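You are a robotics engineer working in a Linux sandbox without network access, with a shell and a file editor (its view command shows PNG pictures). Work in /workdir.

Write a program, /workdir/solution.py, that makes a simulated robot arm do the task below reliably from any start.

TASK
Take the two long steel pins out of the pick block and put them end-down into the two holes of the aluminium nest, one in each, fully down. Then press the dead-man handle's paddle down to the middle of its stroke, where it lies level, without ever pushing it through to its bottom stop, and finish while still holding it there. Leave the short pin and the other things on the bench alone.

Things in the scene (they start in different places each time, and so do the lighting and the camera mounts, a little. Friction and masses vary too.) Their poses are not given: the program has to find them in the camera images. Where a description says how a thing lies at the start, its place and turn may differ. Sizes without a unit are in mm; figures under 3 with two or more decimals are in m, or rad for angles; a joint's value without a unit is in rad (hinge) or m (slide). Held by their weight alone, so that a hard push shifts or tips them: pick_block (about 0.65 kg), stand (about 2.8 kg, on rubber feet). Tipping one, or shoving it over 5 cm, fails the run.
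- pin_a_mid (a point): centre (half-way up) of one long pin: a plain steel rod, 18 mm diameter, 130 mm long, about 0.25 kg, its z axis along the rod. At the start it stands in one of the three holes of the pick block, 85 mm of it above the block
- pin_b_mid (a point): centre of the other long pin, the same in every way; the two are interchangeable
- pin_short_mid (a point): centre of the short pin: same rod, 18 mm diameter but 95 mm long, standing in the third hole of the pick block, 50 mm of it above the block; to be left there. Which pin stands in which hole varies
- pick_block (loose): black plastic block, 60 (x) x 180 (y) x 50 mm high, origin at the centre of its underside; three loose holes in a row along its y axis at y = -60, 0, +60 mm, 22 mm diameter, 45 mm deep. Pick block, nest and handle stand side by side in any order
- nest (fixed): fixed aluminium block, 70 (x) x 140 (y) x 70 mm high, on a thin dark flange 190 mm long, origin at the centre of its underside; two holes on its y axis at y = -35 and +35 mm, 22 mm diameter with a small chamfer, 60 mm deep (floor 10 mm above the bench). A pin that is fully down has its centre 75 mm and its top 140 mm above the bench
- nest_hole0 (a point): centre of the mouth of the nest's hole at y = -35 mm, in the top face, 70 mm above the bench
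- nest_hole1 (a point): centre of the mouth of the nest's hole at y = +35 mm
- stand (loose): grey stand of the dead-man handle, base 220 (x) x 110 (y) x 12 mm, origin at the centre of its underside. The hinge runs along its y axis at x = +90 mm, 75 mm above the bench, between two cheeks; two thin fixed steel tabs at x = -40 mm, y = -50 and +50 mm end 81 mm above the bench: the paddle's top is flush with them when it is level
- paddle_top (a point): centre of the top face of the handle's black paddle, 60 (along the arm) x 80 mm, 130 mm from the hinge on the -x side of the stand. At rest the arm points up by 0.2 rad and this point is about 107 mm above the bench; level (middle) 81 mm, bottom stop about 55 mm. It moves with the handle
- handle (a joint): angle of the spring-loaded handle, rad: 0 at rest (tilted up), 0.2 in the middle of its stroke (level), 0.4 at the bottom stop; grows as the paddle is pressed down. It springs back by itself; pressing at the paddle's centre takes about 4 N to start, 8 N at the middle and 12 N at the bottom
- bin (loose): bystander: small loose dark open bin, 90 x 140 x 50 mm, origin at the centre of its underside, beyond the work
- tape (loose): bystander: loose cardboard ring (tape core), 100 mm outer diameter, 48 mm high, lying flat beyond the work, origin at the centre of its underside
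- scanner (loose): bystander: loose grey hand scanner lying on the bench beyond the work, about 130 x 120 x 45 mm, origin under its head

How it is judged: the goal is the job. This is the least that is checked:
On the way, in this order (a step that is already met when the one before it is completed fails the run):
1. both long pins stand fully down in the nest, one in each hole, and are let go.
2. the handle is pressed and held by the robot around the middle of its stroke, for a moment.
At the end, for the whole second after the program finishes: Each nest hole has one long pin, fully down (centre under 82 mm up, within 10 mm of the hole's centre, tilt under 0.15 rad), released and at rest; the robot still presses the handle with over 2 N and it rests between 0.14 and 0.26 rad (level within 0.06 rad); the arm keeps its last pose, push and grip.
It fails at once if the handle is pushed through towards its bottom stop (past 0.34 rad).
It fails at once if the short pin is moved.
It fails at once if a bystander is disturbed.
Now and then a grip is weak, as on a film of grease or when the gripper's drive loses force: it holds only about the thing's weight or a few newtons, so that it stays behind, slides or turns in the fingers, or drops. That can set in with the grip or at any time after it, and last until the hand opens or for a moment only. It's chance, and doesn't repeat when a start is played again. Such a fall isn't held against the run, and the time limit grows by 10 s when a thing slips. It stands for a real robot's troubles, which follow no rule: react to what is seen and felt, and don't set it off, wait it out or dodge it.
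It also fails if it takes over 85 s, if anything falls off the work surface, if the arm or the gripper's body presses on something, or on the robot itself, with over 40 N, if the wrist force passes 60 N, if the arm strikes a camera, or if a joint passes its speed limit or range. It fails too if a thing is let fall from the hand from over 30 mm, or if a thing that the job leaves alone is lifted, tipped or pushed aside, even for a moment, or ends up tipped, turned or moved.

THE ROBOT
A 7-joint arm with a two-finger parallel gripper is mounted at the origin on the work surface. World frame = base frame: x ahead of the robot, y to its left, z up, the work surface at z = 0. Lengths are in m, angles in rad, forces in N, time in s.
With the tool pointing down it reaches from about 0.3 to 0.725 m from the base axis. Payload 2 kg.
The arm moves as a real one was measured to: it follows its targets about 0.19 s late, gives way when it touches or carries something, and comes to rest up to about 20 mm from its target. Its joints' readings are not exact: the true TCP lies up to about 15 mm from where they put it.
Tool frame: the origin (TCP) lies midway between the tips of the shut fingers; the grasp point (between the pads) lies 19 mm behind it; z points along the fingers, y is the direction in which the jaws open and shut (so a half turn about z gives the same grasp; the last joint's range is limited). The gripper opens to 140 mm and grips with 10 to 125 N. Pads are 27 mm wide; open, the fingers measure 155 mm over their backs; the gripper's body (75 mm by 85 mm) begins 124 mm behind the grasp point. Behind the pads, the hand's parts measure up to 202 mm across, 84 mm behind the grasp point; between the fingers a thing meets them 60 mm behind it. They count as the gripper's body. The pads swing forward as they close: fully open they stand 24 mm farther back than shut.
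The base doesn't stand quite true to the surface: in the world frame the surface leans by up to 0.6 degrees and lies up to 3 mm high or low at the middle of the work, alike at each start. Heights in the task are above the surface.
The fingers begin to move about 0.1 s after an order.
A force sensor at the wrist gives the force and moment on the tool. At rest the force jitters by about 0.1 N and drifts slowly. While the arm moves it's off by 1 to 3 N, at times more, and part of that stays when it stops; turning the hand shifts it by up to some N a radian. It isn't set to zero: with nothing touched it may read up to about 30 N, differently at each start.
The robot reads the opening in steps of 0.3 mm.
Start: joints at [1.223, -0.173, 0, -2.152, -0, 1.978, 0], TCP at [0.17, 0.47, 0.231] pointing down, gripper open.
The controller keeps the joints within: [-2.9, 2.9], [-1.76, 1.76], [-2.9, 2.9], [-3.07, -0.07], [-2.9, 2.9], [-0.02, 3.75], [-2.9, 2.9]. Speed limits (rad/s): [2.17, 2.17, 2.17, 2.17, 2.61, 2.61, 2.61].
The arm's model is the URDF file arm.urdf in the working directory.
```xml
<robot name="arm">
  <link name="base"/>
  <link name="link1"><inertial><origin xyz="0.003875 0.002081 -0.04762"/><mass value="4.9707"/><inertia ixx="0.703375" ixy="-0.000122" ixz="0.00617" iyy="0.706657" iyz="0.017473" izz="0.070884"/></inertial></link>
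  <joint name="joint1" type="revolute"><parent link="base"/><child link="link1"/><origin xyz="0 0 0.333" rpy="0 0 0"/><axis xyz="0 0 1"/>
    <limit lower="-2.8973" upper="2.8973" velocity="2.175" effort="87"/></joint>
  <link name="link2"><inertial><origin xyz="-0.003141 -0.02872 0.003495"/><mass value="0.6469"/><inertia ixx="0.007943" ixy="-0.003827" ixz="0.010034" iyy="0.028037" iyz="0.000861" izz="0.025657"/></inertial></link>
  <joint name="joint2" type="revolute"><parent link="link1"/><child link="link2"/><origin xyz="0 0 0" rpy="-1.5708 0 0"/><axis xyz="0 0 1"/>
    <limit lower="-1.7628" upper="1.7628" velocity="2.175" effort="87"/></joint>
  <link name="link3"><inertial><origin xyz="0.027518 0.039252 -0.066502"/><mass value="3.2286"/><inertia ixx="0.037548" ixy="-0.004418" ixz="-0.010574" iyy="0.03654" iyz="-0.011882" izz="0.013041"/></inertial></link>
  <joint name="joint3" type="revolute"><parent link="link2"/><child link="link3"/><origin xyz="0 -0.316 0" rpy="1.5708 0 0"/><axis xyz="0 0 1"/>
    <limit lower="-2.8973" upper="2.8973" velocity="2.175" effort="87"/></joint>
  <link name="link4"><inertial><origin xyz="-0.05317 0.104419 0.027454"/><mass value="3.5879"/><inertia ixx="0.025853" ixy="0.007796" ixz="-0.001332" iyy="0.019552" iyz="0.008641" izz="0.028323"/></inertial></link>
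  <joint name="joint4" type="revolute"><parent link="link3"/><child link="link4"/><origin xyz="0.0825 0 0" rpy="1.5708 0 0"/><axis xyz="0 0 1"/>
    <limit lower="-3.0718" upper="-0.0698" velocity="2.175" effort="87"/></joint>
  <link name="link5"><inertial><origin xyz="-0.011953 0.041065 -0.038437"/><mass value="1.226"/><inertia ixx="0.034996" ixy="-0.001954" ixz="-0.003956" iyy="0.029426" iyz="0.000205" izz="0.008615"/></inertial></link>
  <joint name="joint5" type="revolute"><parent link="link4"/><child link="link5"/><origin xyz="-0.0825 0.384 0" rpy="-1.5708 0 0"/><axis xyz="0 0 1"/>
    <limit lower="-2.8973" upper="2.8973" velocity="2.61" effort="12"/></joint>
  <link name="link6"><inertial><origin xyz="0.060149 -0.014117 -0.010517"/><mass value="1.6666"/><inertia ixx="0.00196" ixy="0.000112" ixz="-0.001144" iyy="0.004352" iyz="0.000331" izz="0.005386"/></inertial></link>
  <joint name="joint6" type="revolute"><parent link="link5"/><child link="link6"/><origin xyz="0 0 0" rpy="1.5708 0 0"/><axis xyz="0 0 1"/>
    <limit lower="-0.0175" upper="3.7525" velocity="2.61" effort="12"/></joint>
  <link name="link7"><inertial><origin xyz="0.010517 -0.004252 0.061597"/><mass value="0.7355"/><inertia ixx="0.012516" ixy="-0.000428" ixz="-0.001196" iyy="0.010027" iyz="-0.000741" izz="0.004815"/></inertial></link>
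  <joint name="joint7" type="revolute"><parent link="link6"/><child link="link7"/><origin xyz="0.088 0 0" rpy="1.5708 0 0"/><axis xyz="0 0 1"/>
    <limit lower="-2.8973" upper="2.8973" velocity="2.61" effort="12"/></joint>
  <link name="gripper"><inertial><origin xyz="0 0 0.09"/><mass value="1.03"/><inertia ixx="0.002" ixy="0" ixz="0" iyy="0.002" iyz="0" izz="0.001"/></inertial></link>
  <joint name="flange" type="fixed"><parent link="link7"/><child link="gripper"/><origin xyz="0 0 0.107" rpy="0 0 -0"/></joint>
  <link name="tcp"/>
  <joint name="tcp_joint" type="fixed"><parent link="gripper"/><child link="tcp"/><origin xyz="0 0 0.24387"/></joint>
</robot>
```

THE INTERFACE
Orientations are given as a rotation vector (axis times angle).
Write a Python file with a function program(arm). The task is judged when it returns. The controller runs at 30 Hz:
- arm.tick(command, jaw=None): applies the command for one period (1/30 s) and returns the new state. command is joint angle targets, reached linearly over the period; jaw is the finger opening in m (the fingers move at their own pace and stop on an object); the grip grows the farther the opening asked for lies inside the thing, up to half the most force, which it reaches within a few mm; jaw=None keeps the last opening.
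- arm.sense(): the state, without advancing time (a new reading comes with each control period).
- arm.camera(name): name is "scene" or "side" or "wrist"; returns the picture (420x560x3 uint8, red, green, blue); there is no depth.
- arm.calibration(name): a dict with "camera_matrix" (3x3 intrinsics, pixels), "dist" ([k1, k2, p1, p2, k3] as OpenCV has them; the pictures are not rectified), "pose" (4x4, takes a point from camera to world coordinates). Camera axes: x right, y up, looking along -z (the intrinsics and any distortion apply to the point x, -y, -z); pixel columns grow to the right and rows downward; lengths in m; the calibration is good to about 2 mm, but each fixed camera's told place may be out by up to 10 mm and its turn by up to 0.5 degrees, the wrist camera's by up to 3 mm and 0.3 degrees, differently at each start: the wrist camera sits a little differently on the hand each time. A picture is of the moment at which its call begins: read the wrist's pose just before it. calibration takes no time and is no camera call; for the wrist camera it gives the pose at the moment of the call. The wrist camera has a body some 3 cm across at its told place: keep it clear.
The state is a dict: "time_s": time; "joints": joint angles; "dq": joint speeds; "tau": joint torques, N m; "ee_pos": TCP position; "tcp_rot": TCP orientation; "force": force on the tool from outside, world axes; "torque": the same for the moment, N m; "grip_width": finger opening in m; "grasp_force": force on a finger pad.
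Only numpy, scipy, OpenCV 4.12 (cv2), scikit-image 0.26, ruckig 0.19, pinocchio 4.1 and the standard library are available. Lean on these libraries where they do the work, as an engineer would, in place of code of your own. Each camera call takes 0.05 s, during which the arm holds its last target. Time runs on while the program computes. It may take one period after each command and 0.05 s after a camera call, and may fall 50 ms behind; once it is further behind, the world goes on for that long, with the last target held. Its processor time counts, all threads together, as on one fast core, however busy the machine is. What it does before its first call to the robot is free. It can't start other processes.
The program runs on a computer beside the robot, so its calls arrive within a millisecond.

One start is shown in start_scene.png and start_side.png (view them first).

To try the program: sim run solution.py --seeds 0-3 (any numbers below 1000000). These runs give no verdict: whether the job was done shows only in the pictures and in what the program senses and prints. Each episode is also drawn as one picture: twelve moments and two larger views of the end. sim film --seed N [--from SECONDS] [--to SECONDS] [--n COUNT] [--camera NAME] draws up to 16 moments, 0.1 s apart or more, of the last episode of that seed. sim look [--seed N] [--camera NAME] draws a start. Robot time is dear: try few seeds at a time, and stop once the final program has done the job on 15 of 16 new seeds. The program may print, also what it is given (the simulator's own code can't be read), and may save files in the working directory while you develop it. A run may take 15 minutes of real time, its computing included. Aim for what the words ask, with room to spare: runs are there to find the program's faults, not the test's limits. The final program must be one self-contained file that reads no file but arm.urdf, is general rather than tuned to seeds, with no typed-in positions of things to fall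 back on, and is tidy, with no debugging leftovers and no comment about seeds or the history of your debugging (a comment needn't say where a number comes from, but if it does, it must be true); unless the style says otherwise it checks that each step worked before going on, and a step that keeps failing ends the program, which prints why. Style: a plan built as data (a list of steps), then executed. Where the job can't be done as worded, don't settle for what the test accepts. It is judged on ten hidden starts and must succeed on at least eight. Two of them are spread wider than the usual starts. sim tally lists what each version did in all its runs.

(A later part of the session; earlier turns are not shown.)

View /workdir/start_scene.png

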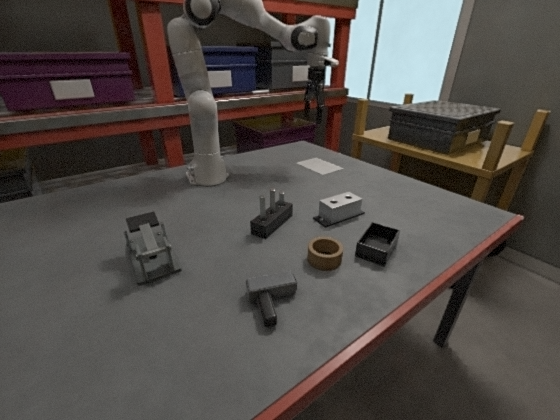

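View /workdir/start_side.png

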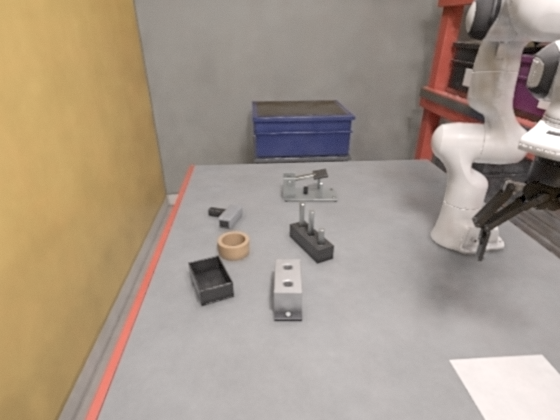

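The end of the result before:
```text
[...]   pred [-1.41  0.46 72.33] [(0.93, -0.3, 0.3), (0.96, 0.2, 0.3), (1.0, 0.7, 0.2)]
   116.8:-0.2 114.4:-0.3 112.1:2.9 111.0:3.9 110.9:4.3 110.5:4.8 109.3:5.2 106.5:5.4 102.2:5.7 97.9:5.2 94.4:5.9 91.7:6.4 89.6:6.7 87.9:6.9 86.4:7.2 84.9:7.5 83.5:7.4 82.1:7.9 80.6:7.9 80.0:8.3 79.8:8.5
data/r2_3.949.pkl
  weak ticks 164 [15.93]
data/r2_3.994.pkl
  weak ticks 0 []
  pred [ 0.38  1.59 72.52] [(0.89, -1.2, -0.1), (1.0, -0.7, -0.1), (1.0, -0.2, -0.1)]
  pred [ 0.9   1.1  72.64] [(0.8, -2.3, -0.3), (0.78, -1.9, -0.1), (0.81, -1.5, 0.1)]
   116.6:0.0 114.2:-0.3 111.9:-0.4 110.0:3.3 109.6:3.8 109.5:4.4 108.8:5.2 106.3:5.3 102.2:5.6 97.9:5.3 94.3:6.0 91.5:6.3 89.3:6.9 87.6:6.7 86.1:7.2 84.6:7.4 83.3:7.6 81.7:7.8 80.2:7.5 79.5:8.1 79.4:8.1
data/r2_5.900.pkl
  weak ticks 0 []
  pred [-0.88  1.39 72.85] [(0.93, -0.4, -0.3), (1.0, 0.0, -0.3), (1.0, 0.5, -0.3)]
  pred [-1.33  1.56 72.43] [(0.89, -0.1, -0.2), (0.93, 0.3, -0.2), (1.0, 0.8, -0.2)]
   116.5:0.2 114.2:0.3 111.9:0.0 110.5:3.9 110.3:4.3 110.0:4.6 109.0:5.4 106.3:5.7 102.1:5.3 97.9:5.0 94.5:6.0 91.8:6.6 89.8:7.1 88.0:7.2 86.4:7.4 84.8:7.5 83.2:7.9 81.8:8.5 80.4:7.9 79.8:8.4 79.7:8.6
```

```bash
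cd /workdir; cp solution.py dev/v1.py; python - <<'E'
s=open('solution.py').read()
head=s[:s.index("# ---------------------------------------------------------------- the arm")]
head=head.replace('''from dataclasses import dataclass
from typing import Callable
''','''from collections import Counter
from dataclasses import dataclass
from functools import partial
from typing import Callable
''')
head=head.replace('''The wrist camera finds the fixtures by their edges. The same edges calibrate the joint readings
and the camera's seat on the hand. The job is the list of steps made by build_plan().
''','''The wrist camera finds the fixtures by their edges. The same edges calibrate the joint readings,
the camera's seat on the hand and the lean of the bench, so that all poses are in a frame whose
plane z = 0 is the bench. The job is the list of steps made by build_plan(), run by execute().
Units are m, rad, N and s.
''')
a=head.index("PIN_RADIUS, PIN_LENGTH");b=head.index("class StepFailed")
head=head[:a]+'''PIN_RADIUS, PIN_LENGTH, PIN_WEIGHT = 0.009, 0.130, 2.5
PIN_FACE_RADIUS = 0.0082                    # inside the chamfer
BLOCK_HOLES, BLOCK_TOP = (-0.06, 0.0, 0.06), 0.050
LONG_TOP, SHORT_TOP = 0.135, 0.100          # heights of the pins' tops in the pick block
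NEST_HOLES, NEST_TOP, NEST_FLOOR = (-0.035, 0.035), 0.070, 0.010
SEATED_TOP = NEST_FLOOR + PIN_LENGTH
LEVEL = 0.2                                 # the handle's angle in the middle of its stroke

PAD_HALF_WIDTH = 0.0135
JAW_OPEN, JAW_NARROW, JAW_GRIP = 0.14, 0.046, 0.008
FIRM_GRIP = 40.0                            # a sound grip gives about 60 N on a pad
GRIP_DEPTH, LYING_GRIP_DEPTH = 0.058, 0.046     # from a held pin's top to the fingertips
CLEAR = 0.158                               # whatever is above this height clears the fixtures


'''+head[b:]
head=head.replace("0.0082) for","PIN_FACE_RADIUS) for").replace("circle(0, 0, 0.0082, 32)","circle(0, 0, PIN_FACE_RADIUS, 32)")
a=head.index("NEST = Shape(");b=head.index("# ---------------------------------------------------------------- pictures")
head=head[:a]+'''NEST = Shape([rectangle(0.0674, 0.141, NEST_TOP), *[circle(y, NEST_TOP, 0.0127) for y in NEST_HOLES],
              *[segment((-0.035, y, 0.01), (0.035, y, 0.01)) for y in (-0.095, 0.095)]],
             [((-0.0337, -0.0705, 0), (0.0337, 0.0705, NEST_TOP))])
BLOCK = Shape([rectangle(0.06, 0.18, BLOCK_TOP), rectangle(0.06, 0.18, 0, 0.015)],
              [((-0.03, -0.09, 0), (0.03, 0.09, BLOCK_TOP))])
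BLOCK_AND_PINS = Shape([BLOCK.edges, *[circle(y, z, PIN_FACE_RADIUS)
                                       for y in BLOCK_HOLES for z in (LONG_TOP, SHORT_TOP)]])
STAND = Shape([moved(paddle_frame(0), rectangle(0.06, 0.08, 0, 0.003)), rectangle(0.22, 0.11, 0.012, 0.012),
               *[moved(paddle_frame(0), segment((0.03, y, 0.0015), (0.12, y, 0.0015))) for y in (-0.0123, 0.0123)]],
              [((-0.066, -0.04, 0.095), (-0.007, 0.04, 0.1))])
FIXTURES = {"nest": NEST, "stand": STAND, "block": BLOCK}

PIN_TOP = Shape([circle(0, 0, PIN_FACE_RADIUS, 32)])
PIN_TIP = Shape([circle(0, 0, PIN_RADIUS, 48)[11:38]])     # the half of the rim that faces the camera
LYING_PIN = Shape([*[segment((-0.063, y, PIN_RADIUS), (0.063, y, PIN_RADIUS), 0.004) for y in (-PIN_RADIUS, PIN_RADIUS)],
                   *[moved(frame((x, 0, PIN_RADIUS), (0, np.pi / 2, 0)), circle(0, 0, PIN_RADIUS, 32)[11:22])
                     for x in (-PIN_LENGTH / 2, PIN_LENGTH / 2)]])
OPEN_FINGERTIPS = Shape([edge for s in (-1, 1) for edge in (
    segment((-PAD_HALF_WIDTH, s * 0.0718, -0.024), (-PAD_HALF_WIDTH, s * 0.0763, -0.024), 0.0003),
    segment((-0.011, s * 0.0708, -0.024), (0.011, s * 0.0708, -0.024), 0.001))])

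# Points that fill the narrowly opened hand, in the tool frame: fingers, linkage, body, camera, wrist.
HAND_POINTS = np.vstack([np.stack(np.meshgrid(*np.linspace(low, high, 7).T), -1).reshape(-1, 3) for low, high in (
    ((-0.0135, -0.031, -0.06), (0.0135, 0.031, 0)), ((-0.02, -0.07, -0.14), (0.02, 0.07, -0.055)),
    ((-0.043, -0.043, -0.245), (0.043, 0.043, -0.14)), ((-0.095, -0.02, -0.245), (-0.04, 0.02, -0.205)),
    ((-0.06, -0.06, -0.42), (0.06, 0.06, -0.245)))])


'''+head[b:]
a=head.index("def search(");
head=head[:a]+'''def search(views, shape, turn, taken=(), earlier=()):
    """The best (x, y, yaw) of a shape on the bench, and its score.

    Places near those taken are left out, and so are the edges that the earlier views show.
    """
    edges = shape.edges[::2]
    levels = np.round(edges[:, 2] / 0.012)
    heights = {level: edges[levels == level, 2].mean() for level in set(levels)}
    fields = {level: edge_field(views, z) - (edge_field(earlier, z) if earlier else 0) for level, z in heights.items()}
    places = GRID[MARGIN:-MARGIN, MARGIN:-MARGIN]
    h, w = places.shape[:2]
    vacant = np.ones((h, w), np.float32)
    for other in taken:
        vacant[np.linalg.norm(places - other[:2], axis=2) < 0.07] = 0
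    best, best_score = np.zeros(3), 0.0
    for yaw in np.arange(0, turn, 0.08):
        score = np.zeros((h, w), np.float32)
        for edge, level in zip(moved(flat(0, 0, yaw), edges), levels):
            i, j = MARGIN + round(edge[1] / CELL), MARGIN + round(edge[0] / CELL)
            angle = 2 * heading(edge[3:])
            for part, gain in zip(fields[level], (-np.cos(angle), -np.sin(angle))):
                cv2.scaleAdd(part[i:i + h, j:j + w], gain / len(edges), score, score)
        _, peak, _, (j, i) = cv2.minMaxLoc(score * vacant)
        if peak > best_score:
            best, best_score = np.r_[places[i, j], yaw], peak
    return best, best_score


def find_pin_top(views, position, reaches=(6, 4, 2, 2)):
    """The top of an upright pin near position, and how well it shows."""
    shift, quality = fit(views, PIN_TOP, lambda x: frame(position + x), (0.002, 0.002, 0.0003), reaches,
                         masked=len(views) > 1)
    return position + shift, quality


'''
head=head.replace("return [cv2.GaussianBlur(part.astype(np.float32), (0, 0), 0.7) for part in (field.real, field.imag)]","return np.array([cv2.GaussianBlur(part.astype(np.float32), (0, 0), 0.7) for part in (field.real, field.imag)])")
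head=head.replace('''def edge_field(''','''def cells(points):
    """Column and row of the grid cell under each point."""
    return np.clip(np.round((points[:, :2] - GRID[0, 0]) / CELL), 0, np.array(GRID.shape[1::-1]) - 1).astype(np.int32)


def edge_field(''')
tail='''# ---------------------------------------------------------------- the arm

# The arm acts like a spring and damper towards its target, with dry friction in the joints.
# These figures were fitted to recordings of its joint angles and torques, and rounded.
JOINT_STIFFNESS = np.diag([40.0, 30, 50, 25, 35, 25, 10])
JOINT_DAMPING = np.diag([4.0, 6, 5, 5, 3, 2, 1])
FLANGE_STIFFNESS = np.diag([400.0] * 3 + [15.0] * 3)
FLANGE_DAMPING = np.diag([37.0] * 3 + [2.0] * 3)
FRICTION = np.array([0.93, 1.07, 0.68, 0.95, 0.82, 0.72, 0.53])
TORQUE_BIAS = np.array([-0.07, -1.69, 0.46, 1.05, -0.05, -0.19, 0.0])

JOINT_SPEED = 1.4
POSTURE = np.array([0, 0, 1.0, 0, 0.5, 0, 0])      # the spare freedom keeps these joints near zero


class Robot:
    """Straight-line moves of the tool, with the arm's lag and friction compensated."""

    def __init__(self, arm):
        self.model = pin.buildModelFromUrdf("arm.urdf")
        self.data = self.model.createData()
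        self.tcp, self.flange = self.model.getFrameId("tcp"), self.model.getFrameId("gripper")
        self.arm = arm
        self.state = arm.sense()
        self.forces = [self.state["force"]] * 6
        self.path = [self.state["joints"].copy()] * 5       # the latest joint references
        self.errors = np.zeros(10)                          # 7 joint offsets; the bench's height and lean
        self.applied_errors = np.zeros(10)                  # follows errors smoothly
        self.integral, self.slide = np.zeros(7), np.zeros(7)
        self.load = 0.0                                     # expected downward force on the tool
        self.jaw = JAW_OPEN
        T = self.hand()
        self.pose = np.r_[T[:3, 3], heading(T[:, 0]), 0.0]

    def forward(self, q, errors):
        pin.framesForwardKinematics(self.model, self.data, q + errors[:7])
        bench = frame((0.55, 0, errors[7]), (errors[8], errors[9], 0)) @ frame((-0.55, 0, 0))
        return bench @ self.data.oMf[self.tcp].homogeneous

    def hand(self):
        return self.forward(self.state["joints"], self.errors)

    def force(self, samples=2):
        return np.mean(self.forces[-samples:], axis=0)

    def jacobian(self, q, frame_id):
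        return pin.computeFrameJacobian(self.model, self.data, q, frame_id, pin.LOCAL_WORLD_ALIGNED)

    def solve(self, pose, q, rounds=3):
        """Inverse kinematics, starting from q."""
        goal = tool_frame(pose)
        for _ in range(rounds):
            T = self.forward(q, self.applied_errors)
            U, s, V = np.linalg.svd(self.jacobian(q, self.tcp))
            error = np.r_[goal[:3, 3] - T[:3, 3], pin.log3(goal[:3, :3] @ T[:3, :3].T)]
            q = q + V[:6].T @ (s / (s ** 2 + 1e-5) * (U.T @ error))
            q = q - V[6] * (V[6] @ (POSTURE * q)) / (V[6] @ (POSTURE * V[6]) + 0.2)
        return q

    def trace(self, poses, steps=20):
        """Joint angles along straight lines through the poses, or None if the arm should not go that way."""
        low, high = self.model.lowerPositionLimit + 0.12, self.model.upperPositionLimit - 0.12
        high[3] = -0.7                                      # the elbow stays bent
        joints = [self.path[-1]]
        for start, goal in zip([self.pose, *poses], poses):
            for pose in np.linspace(start, goal, steps + 1)[1:]:
                q = self.solve(pose, joints[-1], 4)
                missed = np.abs(self.forward(q, self.applied_errors) - tool_frame(pose)).max() > 0.002
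                cramped = np.hypot(*self.data.oMi[5].translation[:2]) < 0.22
                if missed or cramped or (q < low).any() or (q > high).any() or np.abs(q - joints[-1]).max() > 0.4:
                    return None
                joints.append(q)
        return np.array(joints)

    def tick(self):
        self.applied_errors += np.clip(0.2 * (self.errors - self.applied_errors), -0.001, 0.001)
        path = self.path = self.path[1:] + [self.solve(self.pose, self.path[-1])]
        q = self.state["joints"]
        accel = (path[4] - 2 * path[3] + path[2]) / DT ** 2
        speed = (path[4] - path[3]) / DT + accel * DT / 2
        error = 0.6 * path[1] + 0.4 * path[0] - q           # an order takes some 3.4 periods to show
        error_rate = (path[1] - path[0]) / DT - self.state["dq"]
        J = self.jacobian(q, self.flange)
        stiffness = JOINT_STIFFNESS + J.T @ FLANGE_STIFFNESS @ J
        damping = JOINT_DAMPING + J.T @ FLANGE_DAMPING @ J
        self.slide += 0.55 * (np.clip(speed / 0.006 + (error + 0.09 * error_rate) / 0.001, -1, 1) - self.slide)
        self.integral = np.clip(self.integral + 2.5 * DT * stiffness @ np.clip(error, -0.003, 0.003), -5, 5)
        torque = (pin.crba(self.model, self.data, q) @ accel + damping @ speed + 0.92 * FRICTION * self.slide
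                  + TORQUE_BIAS + self.integral + self.load * self.jacobian(q, self.tcp)[2])
        self.state = self.arm.tick(path[4] + 0.45 * error + np.linalg.solve(stiffness, torque), self.jaw)
        self.forces = self.forces[1:] + [self.state["force"]]

    def wait(self, seconds):
        for _ in range(round(seconds / DT)):
            self.tick()

    def settle(self, tolerance=0.0006, timeout=0.8):
        """Wait until the tool rests at its reference."""
        self.wait(0.2)
        for _ in range(round(timeout / DT)):
            if np.linalg.norm(self.hand()[:3, 3] - self.pose[:3]) < tolerance and np.abs(self.state["dq"]).max() < 0.01:
                return
            self.tick()

    def set_jaw(self, width):
        """Order an opening and wait until the fingers have stopped."""
        self.jaw = width
        self.wait(0.2)
        for _ in range(30):
            before = self.state["grip_width"]
            self.tick()
            if abs(self.state["grip_width"] - before) < 0.0005:
                return

    def move(self, goal, speed=0.45, accel=1.0, watch=None):
        """Move in a straight line. watch() is called each period and may cut a slow move short."""
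        start, goal = self.pose.copy(), np.array(goal, float)
        joints = self.trace([goal])
        require(joints is not None, f"the arm cannot reach {np.round(goal, 3)}")
        length = max(np.linalg.norm(goal[:3] - start[:3]), 0.25 * np.linalg.norm(goal[3:] - start[3:]), 1e-6)
        turning = np.abs(np.diff(joints[1:], axis=0)).max() * (len(joints) - 1) / length + 1e-9
        accel = min(accel, 3 * JOINT_SPEED / turning)
        spec, profile = ruckig.InputParameter(1), ruckig.Trajectory(1)
        spec.target_position, spec.max_velocity = [length], [min(speed, JOINT_SPEED / turning)]
        spec.max_acceleration, spec.max_jerk = [accel], [5 * accel]
        ruckig.Ruckig(1).calculate(spec, profile)
        for t in np.arange(DT, profile.duration + DT, DT):
            self.pose = start + (goal - start) * profile.at_time(min(t, profile.duration))[0][0] / length
            self.tick()
            if watch and watch():
                self.halt()
                return True
        return False

    def move_z(self, z, **options):
        return self.move(at_height(self.pose, z), **options)

    def halt(self):
        """Drop the rest of a vertical move and stay at the height reached."""
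        self.pose[2] = self.hand()[2, 3]
        self.path = [self.solve(self.pose, self.path[-1])] * 5

    def yaw_along(self, direction, position):
        """Of the two yaws that lay the tool's x axis along direction, the handier one at position."""
        wrist = self.pose[3] - heading(self.pose)
        turn = (heading(direction) - heading(position)) % np.pi
        options = [t for t in (turn, turn - np.pi) if abs(t) < 2.3]
        return heading(position) + min(options, key=lambda t: abs(t - wrist))


# ---------------------------------------------------------------- the map

class Map:
    """The robot's errors, the camera's seat and the fixtures' poses, fitted together to all sightings."""

    SPREAD = np.r_[[0.01] * 7, 0.002, 0.007, 0.007, [0.002] * 3, [0.003] * 3, [0.05] * 9]

    def __init__(self, robot):
        self.robot = robot
        self.x, self.prior = np.zeros(len(self.SPREAD)), np.zeros(len(self.SPREAD))
        self.sightings = []

    @staticmethod
    def slot(name):
        first = 16 + 3 * list(FIXTURES).index(name)
        return slice(first, first + 3)

    def put(self, name, pose):
        self.x[self.slot(name)] = self.prior[self.slot(name)] = pose
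        self.sightings = [sighting for sighting in self.sightings if sighting[0] != name]

    def frame_of(self, name):
        return flat(*self.x[self.slot(name)])

    def correct(self, view):
        view.hand = self.robot.forward(view.joints, self.x[:10])
        view.pose = view.hand @ view.seat @ frame(self.x[10:13], self.x[13:16])
        return view

    def sight(self, view, name):
        """Record the edges of a fixture, or of the open fingers, if the view shows them well."""
        self.correct(view)
        on_bench = name in FIXTURES
        shape, T = (FIXTURES[name], self.frame_of(name)) if on_bench else (OPEN_FINGERTIPS, view.hand)
        spread = (0.01, 0.01, 0.005, 0.05) if on_bench else (0.003, 0.003, 0.003, 0.005)

        def place(x):
            return T @ frame(x[:3], (0, 0, x[3]))

        x, quality = fit([view], shape, place, spread, (10, 7, 4, 2, 2), masked=on_bench)
        match = view.match(shape, place(x), 2, masked=on_bench)
        good = quality > 0.5 and len(match.points) > 50
        if good:
            self.sightings.append((name, match))
        return good

    def refine(self):
        views = {match.view for _, match in self.sightings}

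        def misfit(x):
            self.x = x
            for view in views:
                self.correct(view)
            frames = {name: self.frame_of(name) for name in FIXTURES}
            return np.concatenate([m.misfit(frames.get(name, m.view.hand)) for name, m in self.sightings])

        weight = 0.3 * np.concatenate([match.weight for _, match in self.sightings])
        for tolerance in (3.0, 0.7):
            self.x = adjust(misfit, weight, self.x, self.prior, self.SPREAD, tolerance, rounds=3)
        self.robot.errors = self.x[:10].copy()


# ---------------------------------------------------------------- the job

# Where to try next when the pin lands on the rim of its hole.
PROBES = [(radius * np.cos(a), radius * np.sin(a)) for radius, count in ((0, 1), (0.0028, 6), (0.0055, 10))
          for a in np.arange(count) * 2 * np.pi / count]


@dataclass
class Grip:
    """A pin in the hand. It lies in the tool's x-z plane, at angle to the fingers."""
    top: np.ndarray
    angle: float = 0.0
    nest_yaw: float = None          # the hand's yaw at the nest, if the grip calls for a certain one

    def point(self, along):
        return self.top + along * np.array([np.sin(self.angle), 0, np.cos(self.angle)])

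    def pose_for(self, tip, yaw):
        """The hand's pose that holds the pin upright with its lower end at tip."""
        return np.r_[tip - apply(tool_frame((0, 0, 0, yaw, -self.angle)), self.point(PIN_LENGTH)), yaw, -self.angle]


class Job:
    def __init__(self, arm):
        self.arm = arm
        self.robot = Robot(arm)
        self.map = Map(self.robot)
        self.overview = []              # the views of the bench as it was at the start
        self.stock = []                 # holes of the pick block that hold a long pin
        self.filled = []                # holes of the nest that hold one
        self.lying = None               # (x, y, yaw) of a pin that has fallen on the bench
        self.grip = None
        self.last_held_at = None        # set while a pin is in none of those places

    # -- looking

    def look(self):
        self.robot.settle()
        calibration = self.arm.calibration("wrist")
        return self.map.correct(View(self.arm.camera("wrist"), calibration, self.robot.state))

    def travel(self, pose):
        if self.robot.pose[2] < CLEAR - 0.001:
            self.robot.move_z(CLEAR, speed=0.2)
        self.robot.move(pose)

    def look_from_above(self, name, y, z):
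        """Look from just above a point on a fixture's row of holes, with the jaws across the row."""
        T = self.map.frame_of(name)
        point = apply(T, (0, y, z))
        self.travel((*point[:2], max(z + 0.025, CLEAR), self.robot.yaw_along(T[:, 1], point), 0))
        return self.look(), point

    def sweep(self, radius=0.57):
        """Views of the whole work area, starting from its nearer end."""
        self.robot.jaw = JAW_OPEN
        views = []
        for bearing in np.array([0.6, 0.2, -0.2, -0.6]) * (1 if self.robot.pose[1] > 0 else -1):
            self.travel((radius * np.cos(bearing), radius * np.sin(bearing), 0.34, bearing, 0.08))
            views.append(self.look())
        return views

    def calibrate_camera(self):
        require(self.map.sight(self.look(), "fingers"), "the fingertips do not show in the wrist picture")

    def survey(self):
        views = self.overview = self.overview + self.sweep(0.62 if self.overview else 0.57)
        taken = []
        for name, turn in (("nest", np.pi), ("stand", 2 * np.pi)):
            pose, score = search([self.map.correct(view) for view in views], FIXTURES[name], turn, taken)
            require(score > 0.28, f"the {name} was not found")
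            self.record(name, pose, views)
            taken.append(pose)
        for view in views:
            self.map.correct(view)
        for _ in range(3):
            pose, _ = search(views, BLOCK_AND_PINS, np.pi, taken)
            pose = pose + fit(views, BLOCK, lambda x: flat(*(pose + x)), (0.005, 0.005, 0.05), (5, 3, 2))[0]
            long, short = (np.array([find_pin_top(views, apply(flat(*pose), (0, y, z)), (3, 2))[1] for y in BLOCK_HOLES])
                           for z in (LONG_TOP, SHORT_TOP))
            if np.maximum(long, short).mean() > 0.55 and (long > short).sum() == 2:
                self.stock = [y for y, is_long in zip(BLOCK_HOLES, long > short) if is_long]
                return self.record("block", pose, views)
            taken.append(pose)
        raise StepFailed("no block with two long pins and a short one was found")

    def record(self, name, pose, views):
        self.map.put(name, pose)
        require(any([self.map.sight(view, name) for view in views]), f"the {name} does not show clearly")
        self.map.refine()

    def inspect(self, name):
        """Take a close look at a fixture."""
        self.robot.jaw, self.robot.load = JAW_OPEN, 0.0
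        view, _ = self.look_from_above(name, 0, 0.155)
        require(self.map.sight(view, name), f"the {name} is not where it was seen")
        self.map.refine()

    def is_seated(self, hole):
        view, top = self.look_from_above("nest", hole, SEATED_TOP)
        found, quality = find_pin_top([view], top)
        return quality > 0.5 and np.linalg.norm(found - top) < 0.004

    # -- keeping track of a pin

    def holding(self):
        return self.grip is not None and 0.013 < self.robot.state["grip_width"] < 0.022

    def note_place(self):
        if self.holding():
            self.last_held_at = self.robot.hand()[:2, 3]

    def measure_slide(self, view):
        """Update the grip from where the pin's top shows between the fingers. Returns how far it slid."""
        require(self.holding(), "the pin has left the fingers")
        if self.grip.angle:
            return 0.0

        def fit_top(slide):
            x, quality = fit([view], PIN_TOP, lambda x: view.hand @ frame(self.grip.point(slide) + x),
                             (0.0003, 0.0005, 0.003), (3, 2), masked=False)
            return quality, slide + x[2]

        quality, slide = fit_top(0.0)
        if quality < 0.65:
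            other = max(fit_top(depth - self.grip.top[2]) for depth in np.arange(-0.08, 0.0, 0.005))
            slide = other[1] if other[0] > max(quality + 0.15, 0.55) else 0.0
        if abs(slide) < 0.005:
            return 0.0
        self.grip.top = self.grip.point(slide)
        return slide

    def let_go(self):
        self.robot.load, self.grip = 0.0, None
        self.robot.set_jaw(JAW_NARROW)

    def find_lost_pin(self):
        """Look in the hole under the place where the pin was last held, then all over the bench."""
        self.let_go()
        holes = [("nest", y, SEATED_TOP, self.filled) for y in NEST_HOLES if y not in self.filled]
        holes += [("block", y, LONG_TOP, self.stock) for y in BLOCK_HOLES if y not in self.stock]
        for name, y, z, register in holes:
            if np.linalg.norm(apply(self.map.frame_of(name), (0, y, z))[:2] - self.last_held_at) < 0.025:
                view, top = self.look_from_above(name, y, z)
                if find_pin_top([view], top)[1] > 0.55:
                    register.insert(0, y)
                    self.last_held_at = None
                    return
        views = self.sweep()
        block = self.map.x[Map.slot("block")]
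        self.map.put("block", block + fit(views, BLOCK, lambda x: flat(*(block + x)), (0.005, 0.005, 0.05))[0])
        for name, y, z, register in holes:
            if find_pin_top(views, apply(self.map.frame_of(name), (0, y, z)), (3, 2))[1] > 0.6:
                register.insert(0, y)
                break
        else:
            pose, score = search(views, LYING_PIN, np.pi, earlier=[self.map.correct(view) for view in self.overview])
            require(score > 0.2, "the lost pin is nowhere to be seen")
            self.lying = pose
        self.last_held_at = None

    # -- gripping

    def grip_pin(self):
        if self.lying is not None:
            self.reach_lying_pin()
        else:
            self.reach_standing_pin()
        robot = self.robot
        robot.set_jaw(JAW_GRIP)
        robot.wait(0.1)
        if not (self.holding() and robot.state["grasp_force"] > FIRM_GRIP):
            self.let_go()
            raise StepFailed("the grip is weak or empty")
        if self.lying is not None:
            self.lying = None
        else:
            self.stock.pop(0)
        self.note_place()

    def reach_standing_pin(self):
        robot = self.robot
        robot.jaw = JAW_NARROW
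        view, top = self.look_from_above("block", self.stock[0], LONG_TOP)
        top, quality = find_pin_top([view], top)
        if quality < 0.5:
            self.stock.pop(0)
            self.last_held_at = top[:2]
            raise StepFailed("the pin does not show in its hole")
        blocked = robot.move((*top[:2], LONG_TOP - GRIP_DEPTH, *robot.pose[3:]), 0.12, 0.5, watch=self.pushing(8))
        require(not blocked, "the fingers met something on the way down")
        robot.settle()
        self.grip = Grip(apply(np.linalg.inv(robot.hand()), top) * (1, 0, 1))

    def reach_lying_pin(self):
        """Straddle the fallen pin with the hand aslant, so that leaning the other way stands it up."""
        robot = self.robot
        robot.jaw = JAW_OPEN
        bearing = heading(self.lying)
        reach = np.clip(np.hypot(*self.lying[:2]) + 0.04, 0.36, 0.7)
        self.travel((reach * np.cos(bearing), reach * np.sin(bearing), 0.17, bearing, 0))
        view = self.look()
        shift, quality = fit([view], LYING_PIN, lambda x: flat(*(self.lying + x)), (0.01, 0.01, 0.1), (12, 8, 5, 3, 2))
        if quality < 0.45:
            self.lying, self.last_held_at = None, self.lying[:2]
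            raise StepFailed("the fallen pin is not where it was seen")
        self.lying = self.lying + shift
        top, pose, angle, nest_yaw = self.plan_slanted_grip()
        robot.jaw = JAW_NARROW
        robot.move(at_height(pose, CLEAR + 0.02))
        robot.settle()
        require(not robot.move_z(pose[2] + 0.022, speed=0.12, accel=0.5, watch=self.pushing(8)),
                "the hand met something on the way down")
        robot.settle()
        touched = robot.move_z(pose[2] - 0.012, speed=0.025, watch=self.pushing(4))
        require(touched and abs(robot.pose[2] - pose[2]) < 0.007, "the fingers did not touch down beside the pin")
        top[2] += robot.pose[2] - pose[2] + 0.001
        robot.move_z(robot.pose[2] + 0.0025, speed=0.05)
        robot.settle()
        self.grip = Grip(apply(np.linalg.inv(robot.hand()), top) * (1, 0, 1), angle, nest_yaw)

    def plan_slanted_grip(self):
        """Choose an end of the fallen pin, a slant and a yaw at the nest that are all clear and in reach."""
        mouth = apply(self.map.frame_of("nest"), (0, self.vacant_hole(), NEST_TOP))
        here, there = heading(self.lying), heading(mouth)
        heights = self.height_map()
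        for margin in (0.015, 0.003):
            grown = cv2.dilate(heights, np.ones((2 * round(margin / CELL) + 1,) * 2))

            def clear(pose):
                points = apply(tool_frame(pose), HAND_POINTS)
                return (points[:, 2] > grown[tuple(cells(points).T[::-1])] + 0.005).all()

            for angle in np.radians([-45, 45, -60, 60]):
                pitch = np.sign(angle) * np.pi / 2 - angle
                for along in (self.lying[2], self.lying[2] + np.pi):
                    direction = np.array([np.cos(along), np.sin(along), 0])
                    top = np.r_[self.lying[:2], PIN_RADIUS] - PIN_LENGTH / 2 * direction
                    yaw = here + (heading(np.sign(angle) * direction) - here + np.pi) % (2 * np.pi) - np.pi
                    pose = np.r_[(top + LYING_GRIP_DEPTH * direction)[:2], PAD_HALF_WIDTH * abs(np.sin(pitch)), yaw, pitch]
                    above = at_height(pose, CLEAR + 0.02)
                    if not clear(pose) or self.robot.trace([above, pose], 10) is None:
                        continue
                    grip = Grip(apply(np.linalg.inv(tool_frame(pose)), top), angle)
                    for turn in sorted(np.linspace(-2.5, 2.5, 11), key=lambda t: abs(t - yaw + here)):
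                        seated = grip.pose_for(mouth - (0, 0, NEST_TOP - NEST_FLOOR), there + turn)
                        raised = grip.pose_for(np.r_[mouth[:2], CLEAR], there + turn)
                        route = [above, at_height(pose, raised[2]), raised, seated]
                        if clear(seated) and self.robot.trace(route, 10) is not None:
                            return top, pose, angle, there + turn
        raise StepFailed("the fallen pin lies where the hand cannot take it")

    def height_map(self):
        """How high things stand over each grid cell. Unknown things count as tall as the tallest bystander."""
        heights = np.full(GRID.shape[:2], -1, np.float32)
        boxes = [("nest", 0, 0, 0.07, 0.19, 0.015), ("stand", 0, 0, 0.22, 0.11, 0.02),
                 ("block", 0, 0, 0.06, 0.18, BLOCK_TOP), ("nest", 0, 0, 0.07, 0.14, NEST_TOP),
                 ("stand", 0.02, 0, 0.18, 0.11, 0.115)]
        boxes += [("block", 0, y, 0.022, 0.022, LONG_TOP) for y in BLOCK_HOLES]
        boxes += [("nest", 0, y, 0.022, 0.022, SEATED_TOP) for y in self.filled]
        for name, x, y, lx, ly, height in boxes:
            outline = apply(self.map.frame_of(name) @ flat(x, y, 0), rectangle(lx, ly, 0, 0.002)[:, :3])
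            cv2.fillPoly(heights, [cells(outline)], height)
        known = cv2.dilate((heights > 0).astype(np.uint8), np.ones((25, 25))) > 0
        heights[(np.hypot(*edge_field(self.overview, 0.045)) > 0.45) & ~known] = 0.05
        return heights

    def pushing(self, limit):
        """A watch that fires when the tool is pushed up by more than limit, compared with now."""
        tare = self.robot.force(6)[2]
        return lambda: self.robot.force()[2] - tare > limit

    # -- moving a pin

    def lift(self):
        robot = self.robot
        start, pushed = robot.pose[2], self.pushing(4)
        robot.load = PIN_WEIGHT
        sound = not robot.move_z(start + 0.05, speed=0.1, watch=lambda: robot.state["grasp_force"] < FIRM_GRIP)
        if sound:
            robot.move_z(self.grip.pose_for(np.r_[0, 0, CLEAR], 0)[2])
            sound = self.measure_slide(self.look()) == 0 and robot.state["grasp_force"] > FIRM_GRIP
        if not sound:
            robot.move_z(start, speed=0.07, watch=lambda: pushed() or not self.holding())
            robot.wait(0.2)
            self.let_go()
            raise StepFailed("the grip gave way, so the pin was set down again")

    def vacant_hole(self):
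        return next(y for y in NEST_HOLES if y not in self.filled)

    def carry(self):
        robot, grip = self.robot, self.grip
        nest = self.map.frame_of("nest")
        above = apply(nest, (0, self.vacant_hole(), CLEAR))
        pose = grip.pose_for(above, robot.yaw_along(nest[:, 1], above) if grip.nest_yaw is None else grip.nest_yaw)
        if pose[2] > robot.pose[2] + 0.003:
            robot.move_z(pose[2], speed=0.1, watch=self.note_place)
        robot.move(pose, watch=self.note_place)
        self.measure_slide(self.look())

    def insert(self):
        robot, grip = self.robot, self.grip
        nest, yaw, hole = self.map.frame_of("nest"), robot.pose[3], self.vacant_hole()
        pushed = self.pushing(6)

        def lower(tip, speed):
            stopped = robot.move(grip.pose_for(tip, yaw), speed, 0.6, watch=lambda: pushed() or not self.holding())
            require(self.holding(), "the pin has left the fingers")
            return stopped

        require(not lower(apply(nest, (0, hole, NEST_TOP + 0.012)), 0.15), "the pin met something above the nest")
        view = self.look()
        self.measure_slide(view)
        nest = nest @ flat(*fit([view], NEST, lambda x: nest @ flat(*x), (0.002, 0.002, 0.005), (5, 3, 2))[0])
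        if not grip.angle:
            shift, quality = fit([view], PIN_TIP, lambda x: view.hand @ frame(grip.point(PIN_LENGTH) + (*x, 0)),
                                 (0.002, 0.001), (4, 3, 2), masked=False)
            if quality > 0.7:
                nest[:3, 3] -= view.hand[:3, :2] @ shift
        pushed = self.pushing(5.5)
        for probe in PROBES:
            x, y = apply(nest, (probe[0], hole + probe[1], 0))[:2]
            robot.move(grip.pose_for(np.array([x, y, NEST_TOP + 0.005]), yaw), speed=0.05)
            robot.settle(timeout=0.4)
            if not any(lower(np.array([x, y, z]), speed) for z, speed in (
                    (NEST_TOP - 0.01, 0.03), (NEST_FLOOR + 0.007, 0.07), (NEST_FLOOR - 0.005, 0.02))):
                robot.halt()
                return
            if self.tip_height() > NEST_FLOOR + 0.006:
                self.measure_slide(self.look())
            if self.tip_height() < NEST_FLOOR + 0.006:
                return
            robot.move_z(robot.pose[2] + max(NEST_TOP + 0.005 - self.tip_height(), 0.002), speed=0.07)
        raise StepFailed("the pin does not go into the hole")

    def tip_height(self):
        return apply(self.robot.hand(), self.grip.point(PIN_LENGTH))[2]

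    def release(self):
        self.robot.wait(0.1)
        self.let_go()
        hole = self.vacant_hole()
        require(self.is_seated(hole), "the pin is not seen fully down in its hole")
        self.filled.append(hole)
        self.last_held_at = None

    # -- the handle

    def press(self):
        """Feel for the paddle, then follow its arc down to level."""
        robot = self.robot
        stand = self.map.frame_of("stand")
        raised, level = (apply(stand @ paddle_frame(angle), (-0.002, 0, 0)) for angle in (0, LEVEL))
        raised[2] += 0.0015                     # the edge of a fingertip meets the slope first
        robot.jaw = 0.0
        turn = robot.pose[3:].copy()
        robot.move((*raised[:2], raised[2] + 0.012, *turn), speed=0.2)
        robot.set_jaw(0.0)
        robot.settle()
        tare = robot.force(6)[2]
        touched = robot.move_z(raised[2] - 0.012, speed=0.02, watch=self.pushing(2.5))
        start = robot.pose[2]
        require(touched and abs(start - raised[2]) < 0.006, "the paddle was not felt where it was seen")
        level[2] += (start - raised[2]) / 2     # touch and sight count alike

        def bear_spring():
            robot.load = -np.interp(robot.pose[2], (level[2], start - 0.002, start), (8, 4, 2))
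            return robot.force()[2] - tare > 11

        require(not robot.move((*level, *turn), speed=0.025, watch=bear_spring), "the paddle resists too much")
        robot.wait(1.0)
        push, off = robot.force(6)[2] - tare, robot.hand()[2, 3] - level[2]
        require(5 < push < 11 and abs(off) < 0.003, f"the paddle is not held level ({push:.1f} N, {off * 1e3:.0f} mm off)")


# ---------------------------------------------------------------- the plan

@dataclass
class Step:
    """action() raises StepFailed if its check fails; the plan then resumes at retry_from, or at this step."""
    name: str
    action: Callable
    needed: Callable = lambda: True
    retry_from: str = None
    attempts: int = 3


def pin_steps(job, number):
    def unfinished():
        return len(job.filled) < number

    def empty_handed():
        return unfinished() and not job.holding()

    def lost():
        return empty_handed() and job.last_held_at is not None

    def just_gripped():
        return unfinished() and job.robot.load == 0

    find = f"find lost pin {number}"
    return [Step(find, job.find_lost_pin, lost, attempts=2),
            Step(f"grip pin {number}", job.grip_pin, empty_handed, find, attempts=5),
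            Step(f"lift pin {number}", job.lift, just_gripped, find, attempts=4),
            Step(f"carry pin {number}", job.carry, unfinished, find),
            Step(f"insert pin {number}", job.insert, unfinished, find),
            Step(f"release pin {number}", job.release, unfinished, find)]


def build_plan(job):
    return [Step("calibrate the camera", job.calibrate_camera),
            Step("survey the bench", job.survey, attempts=2),
            Step("inspect the nest", partial(job.inspect, "nest"), retry_from="survey the bench", attempts=2),
            Step("inspect the block", partial(job.inspect, "block"), retry_from="survey the bench", attempts=2),
            *pin_steps(job, 1),
            *pin_steps(job, 2),
            Step("inspect the handle", partial(job.inspect, "stand")),
            Step("press the paddle", job.press, retry_from="inspect the handle")]


def execute(plan):
    names = [step.name for step in plan]
    failures = Counter()
    index = 0
    while index < len(plan):
        step = plan[index]
        try:
            if step.needed():
                step.action()
            index += 1
        except StepFailed as reason:
            failures[step.name] += 1
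            if failures[step.name] >= step.attempts:
                print(f"Giving up: '{step.name}' failed {step.attempts} times, lastly because {reason}.")
                return
            print(f"'{step.name}' failed: {reason}. Trying again.")
            index = names.index(step.retry_from or step.name)
    print("Done: both pins are seated and the paddle is held level.")


def program(arm):
    execute(build_plan(Job(arm)))
'''
head=head.replace('''def heading(vector):''','''def at_height(pose, z):
    return np.r_[pose[:2], z, pose[3:]]


def heading(vector):''')
open('solution.py','w').write(head+tail)
E
cat > dev/verbose.py <<'E'

np.set_printoptions(precision=2,suppress=True,linewidth=200)
def _wrap(cls,name,show):
    f=getattr(cls,name)
    def g(self,*a,**k):
        try: r=f(self,*a,**k)
        except StepFailed:
            print(' t=%.1f'%self.robot.state['time_s'],name,'FAILED');raise
        print(' t=%.1f'%self.robot.state['time_s'],name,show(self,r));return r
    setattr(cls,name,g)
_wrap(Job,'survey',lambda s,r:(s.map.x[16:],s.stock))
_wrap(Job,'insert',lambda s,r:'tip %.1f'%(s.tip_height()*1e3))
_wrap(Job,'press',lambda s,r:(s.robot.hand()[2,3]*1e3,s.robot.force(6)-s.robot.arm.shots[-1][1]['force']))
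_wrap(Job,'find_lost_pin',lambda s,r:(s.stock,s.filled,s.lying))
_wrap(Job,'plan_slanted_grip',lambda s,r:r)
_fit=fit
def fit(views,shape,*a,**k):
    x,q=_fit(views,shape,*a,**k)
    nm={id(PIN_TOP):'top',id(PIN_TIP):'tip',id(LYING_PIN):'lying'}.get(id(shape))
    if shape is NEST and len(x)==3:nm='nest'
    if nm and (q>.5 or nm!='top'):print('     ',nm,len(views),x*1e3,round(q,2))
    return x,q
_search=search
def search(*a,**k):
    r=_search(*a,**k);print('      search',r[0],round(r[1],2));return r
E
dev/go.sh r3 13-14 dev/verbose.py
```

```text
seed 13: ran (48.5 s, 1.37 s of it while the program computed)
  peaks (forces smoothed over 0.04 s; joint_speed as a share of its limit): {'wrist_N': 8.8, 'joint_speed': 0.52}
  printed:
          search [ 0.61 -0.08  2.8 ] 0.65
          search [0.49 0.3  0.4 ] 0.51
          search [ 0.45 -0.21  0.  ] 0.53
          top 4 [0.44 0.49 0.06] 1.0
          top 4 [0.48 0.51 0.07] 0.97
          top 4 [0.42 0.51 0.16] 0.98
     t=7.1 survey (array([ 0.6 , -0.08,  2.79,  0.49,  0.3 ,  0.4 ,  0.45, -0.21,  0.  ]), [-0.06, 0.0])
          top 1 [ 0.13  0.67 -0.  ] 0.97
          top 1 [ 0.09  0.4  -0.77] 0.66
          top 1 [ 0.02 -0.09  0.19] 0.54
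          top 1 [-0.01 -0.14  2.35] 0.59
          top 1 [ 0.07  0.   -2.19] 0.52
          top 1 [-0.07  0.02  2.61] 0.52
          top 1 [-0.04 -0.11  0.16] 0.51
          top 1 [-0.02 -0.01 -0.06] 0.6
          top 1 [-0.02  0.07  0.01] 0.56
          top 1 [ 0.01 -0.16  0.29] 0.58
          top 1 [ 0.05 -0.22 -2.03] 0.55
          top 1 [-0.07  0.02  2.64] 0.54
          top 1 [-0.03 -0.05  0.16] 0.51
          top 1 [-0.03  0.   -0.05] 0.6
          top 1 [-0.02  0.02 -0.14] 0.52
          nest 1 [-0.3  -0.13  1.34] 0.89
          tip 1 [ 0.4  -0.07] 1.0
     t=23.8 insert tip 11.3
          top 1 [0.8  0.86 0.01] 0.94
          top 1 [-0.11  0.63  0.  ] 1.0
          top 1 [ 0.07  0.28 -0.35] 0.66
          top 1 [ 0.06  0.11 -0.14] 0.56
          top 1 [ 0.1   0.06 -2.47] 0.56
          top 1 [ 0.   -0.18 -0.81] 0.55
          top 1 [-0.06 -0.11  1.54] 0.55
          top 1 [ 0.06  0.13 -0.07] 0.59
          top 1 [ 0.04  0.22 -0.23] 0.54
          top 1 [-0.05 -0.1   3.25] 0.63
          top 1 [ 0.02 -0.66  0.64] 0.61
          top 1 [ 0.07 -0.03 -2.37] 0.59
          top 1 [-0.   -0.14 -0.91] 0.53
          top 1 [-0.03  0.01  0.15] 0.51
          nest 1 [ 0.16 -0.24 -0.11] 0.99
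          tip 1 [ 0.17 -0.15] 1.0
     t=38.7 insert tip 11.3
          top 1 [-0.56  0.45 -0.  ] 0.88
     t=47.2 press (np.float64(82.52607768760491), array([-2.05,  0.18,  8.53]))
    Done: both pins are seated and the paddle is held level.
    saved data/r3_1.829.pkl
seed 14: ran (48.72 s, 1.38 s of it while the program computed)
  peaks (forces smoothed over 0.04 s; joint_speed as a share of its limit): {'wrist_N': 8.38, 'joint_speed': 0.5}
  printed:
          search [ 0.46 -0.38  0.16] 0.67
          search [0.62 0.23 5.52] 0.48
          search [ 0.57 -0.05  0.24] 0.29
          top 4 [-0.79 -0.07 -0.16] 0.86
          top 4 [-0.88 -0.05 -0.11] 0.93
          top 4 [-0.99  0.19 -0.13] 0.79
     t=7.2 survey (array([ 0.45, -0.37,  0.15,  0.62,  0.24,  5.54,  0.57, -0.05,  0.28]), [0.0, 0.06])
          top 1 [ 0.36  0.5  -0.02] 1.0
          top 1 [ 0.09 -0.01 -1.61] 0.8
          top 1 [-0.03  0.12 -1.33] 0.68
          top 1 [-0.03  0.14 -1.38] 0.76
          nest 1 [ 0.03 -0.53 -0.98] 0.97
          tip 1 [0.89 0.24] 0.96
     t=23.5 insert tip 11.9
          top 1 [-0.3  -0.32  0.  ] 0.75
          top 1 [ 0.21  0.65 -0.03] 1.0
          top 1 [ 0.   -0.51  0.38] 0.7
          top 1 [ 0.01  0.14 -1.22] 0.69
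          top 1 [ 0.02  0.06 -1.18] 0.65
          nest 1 [ 0.09 -0.78 -0.31] 0.85
          tip 1 [1.26 0.21] 0.96
     t=37.8 insert tip 11.7
          top 1 [ 0.38 -0.79  0.01] 0.81
     t=47.4 press (np.float64(81.36477903719404), array([-1.19, -0.56,  8.15]))
    Done: both pins are seated and the paddle is held level.
    saved data/r3_4.869.pkl
seed 13 drawn, picture: /workdir/pics/film_23_13.png
seed 14 drawn, picture: /workdir/pics/film_23_14.png
2 run
```

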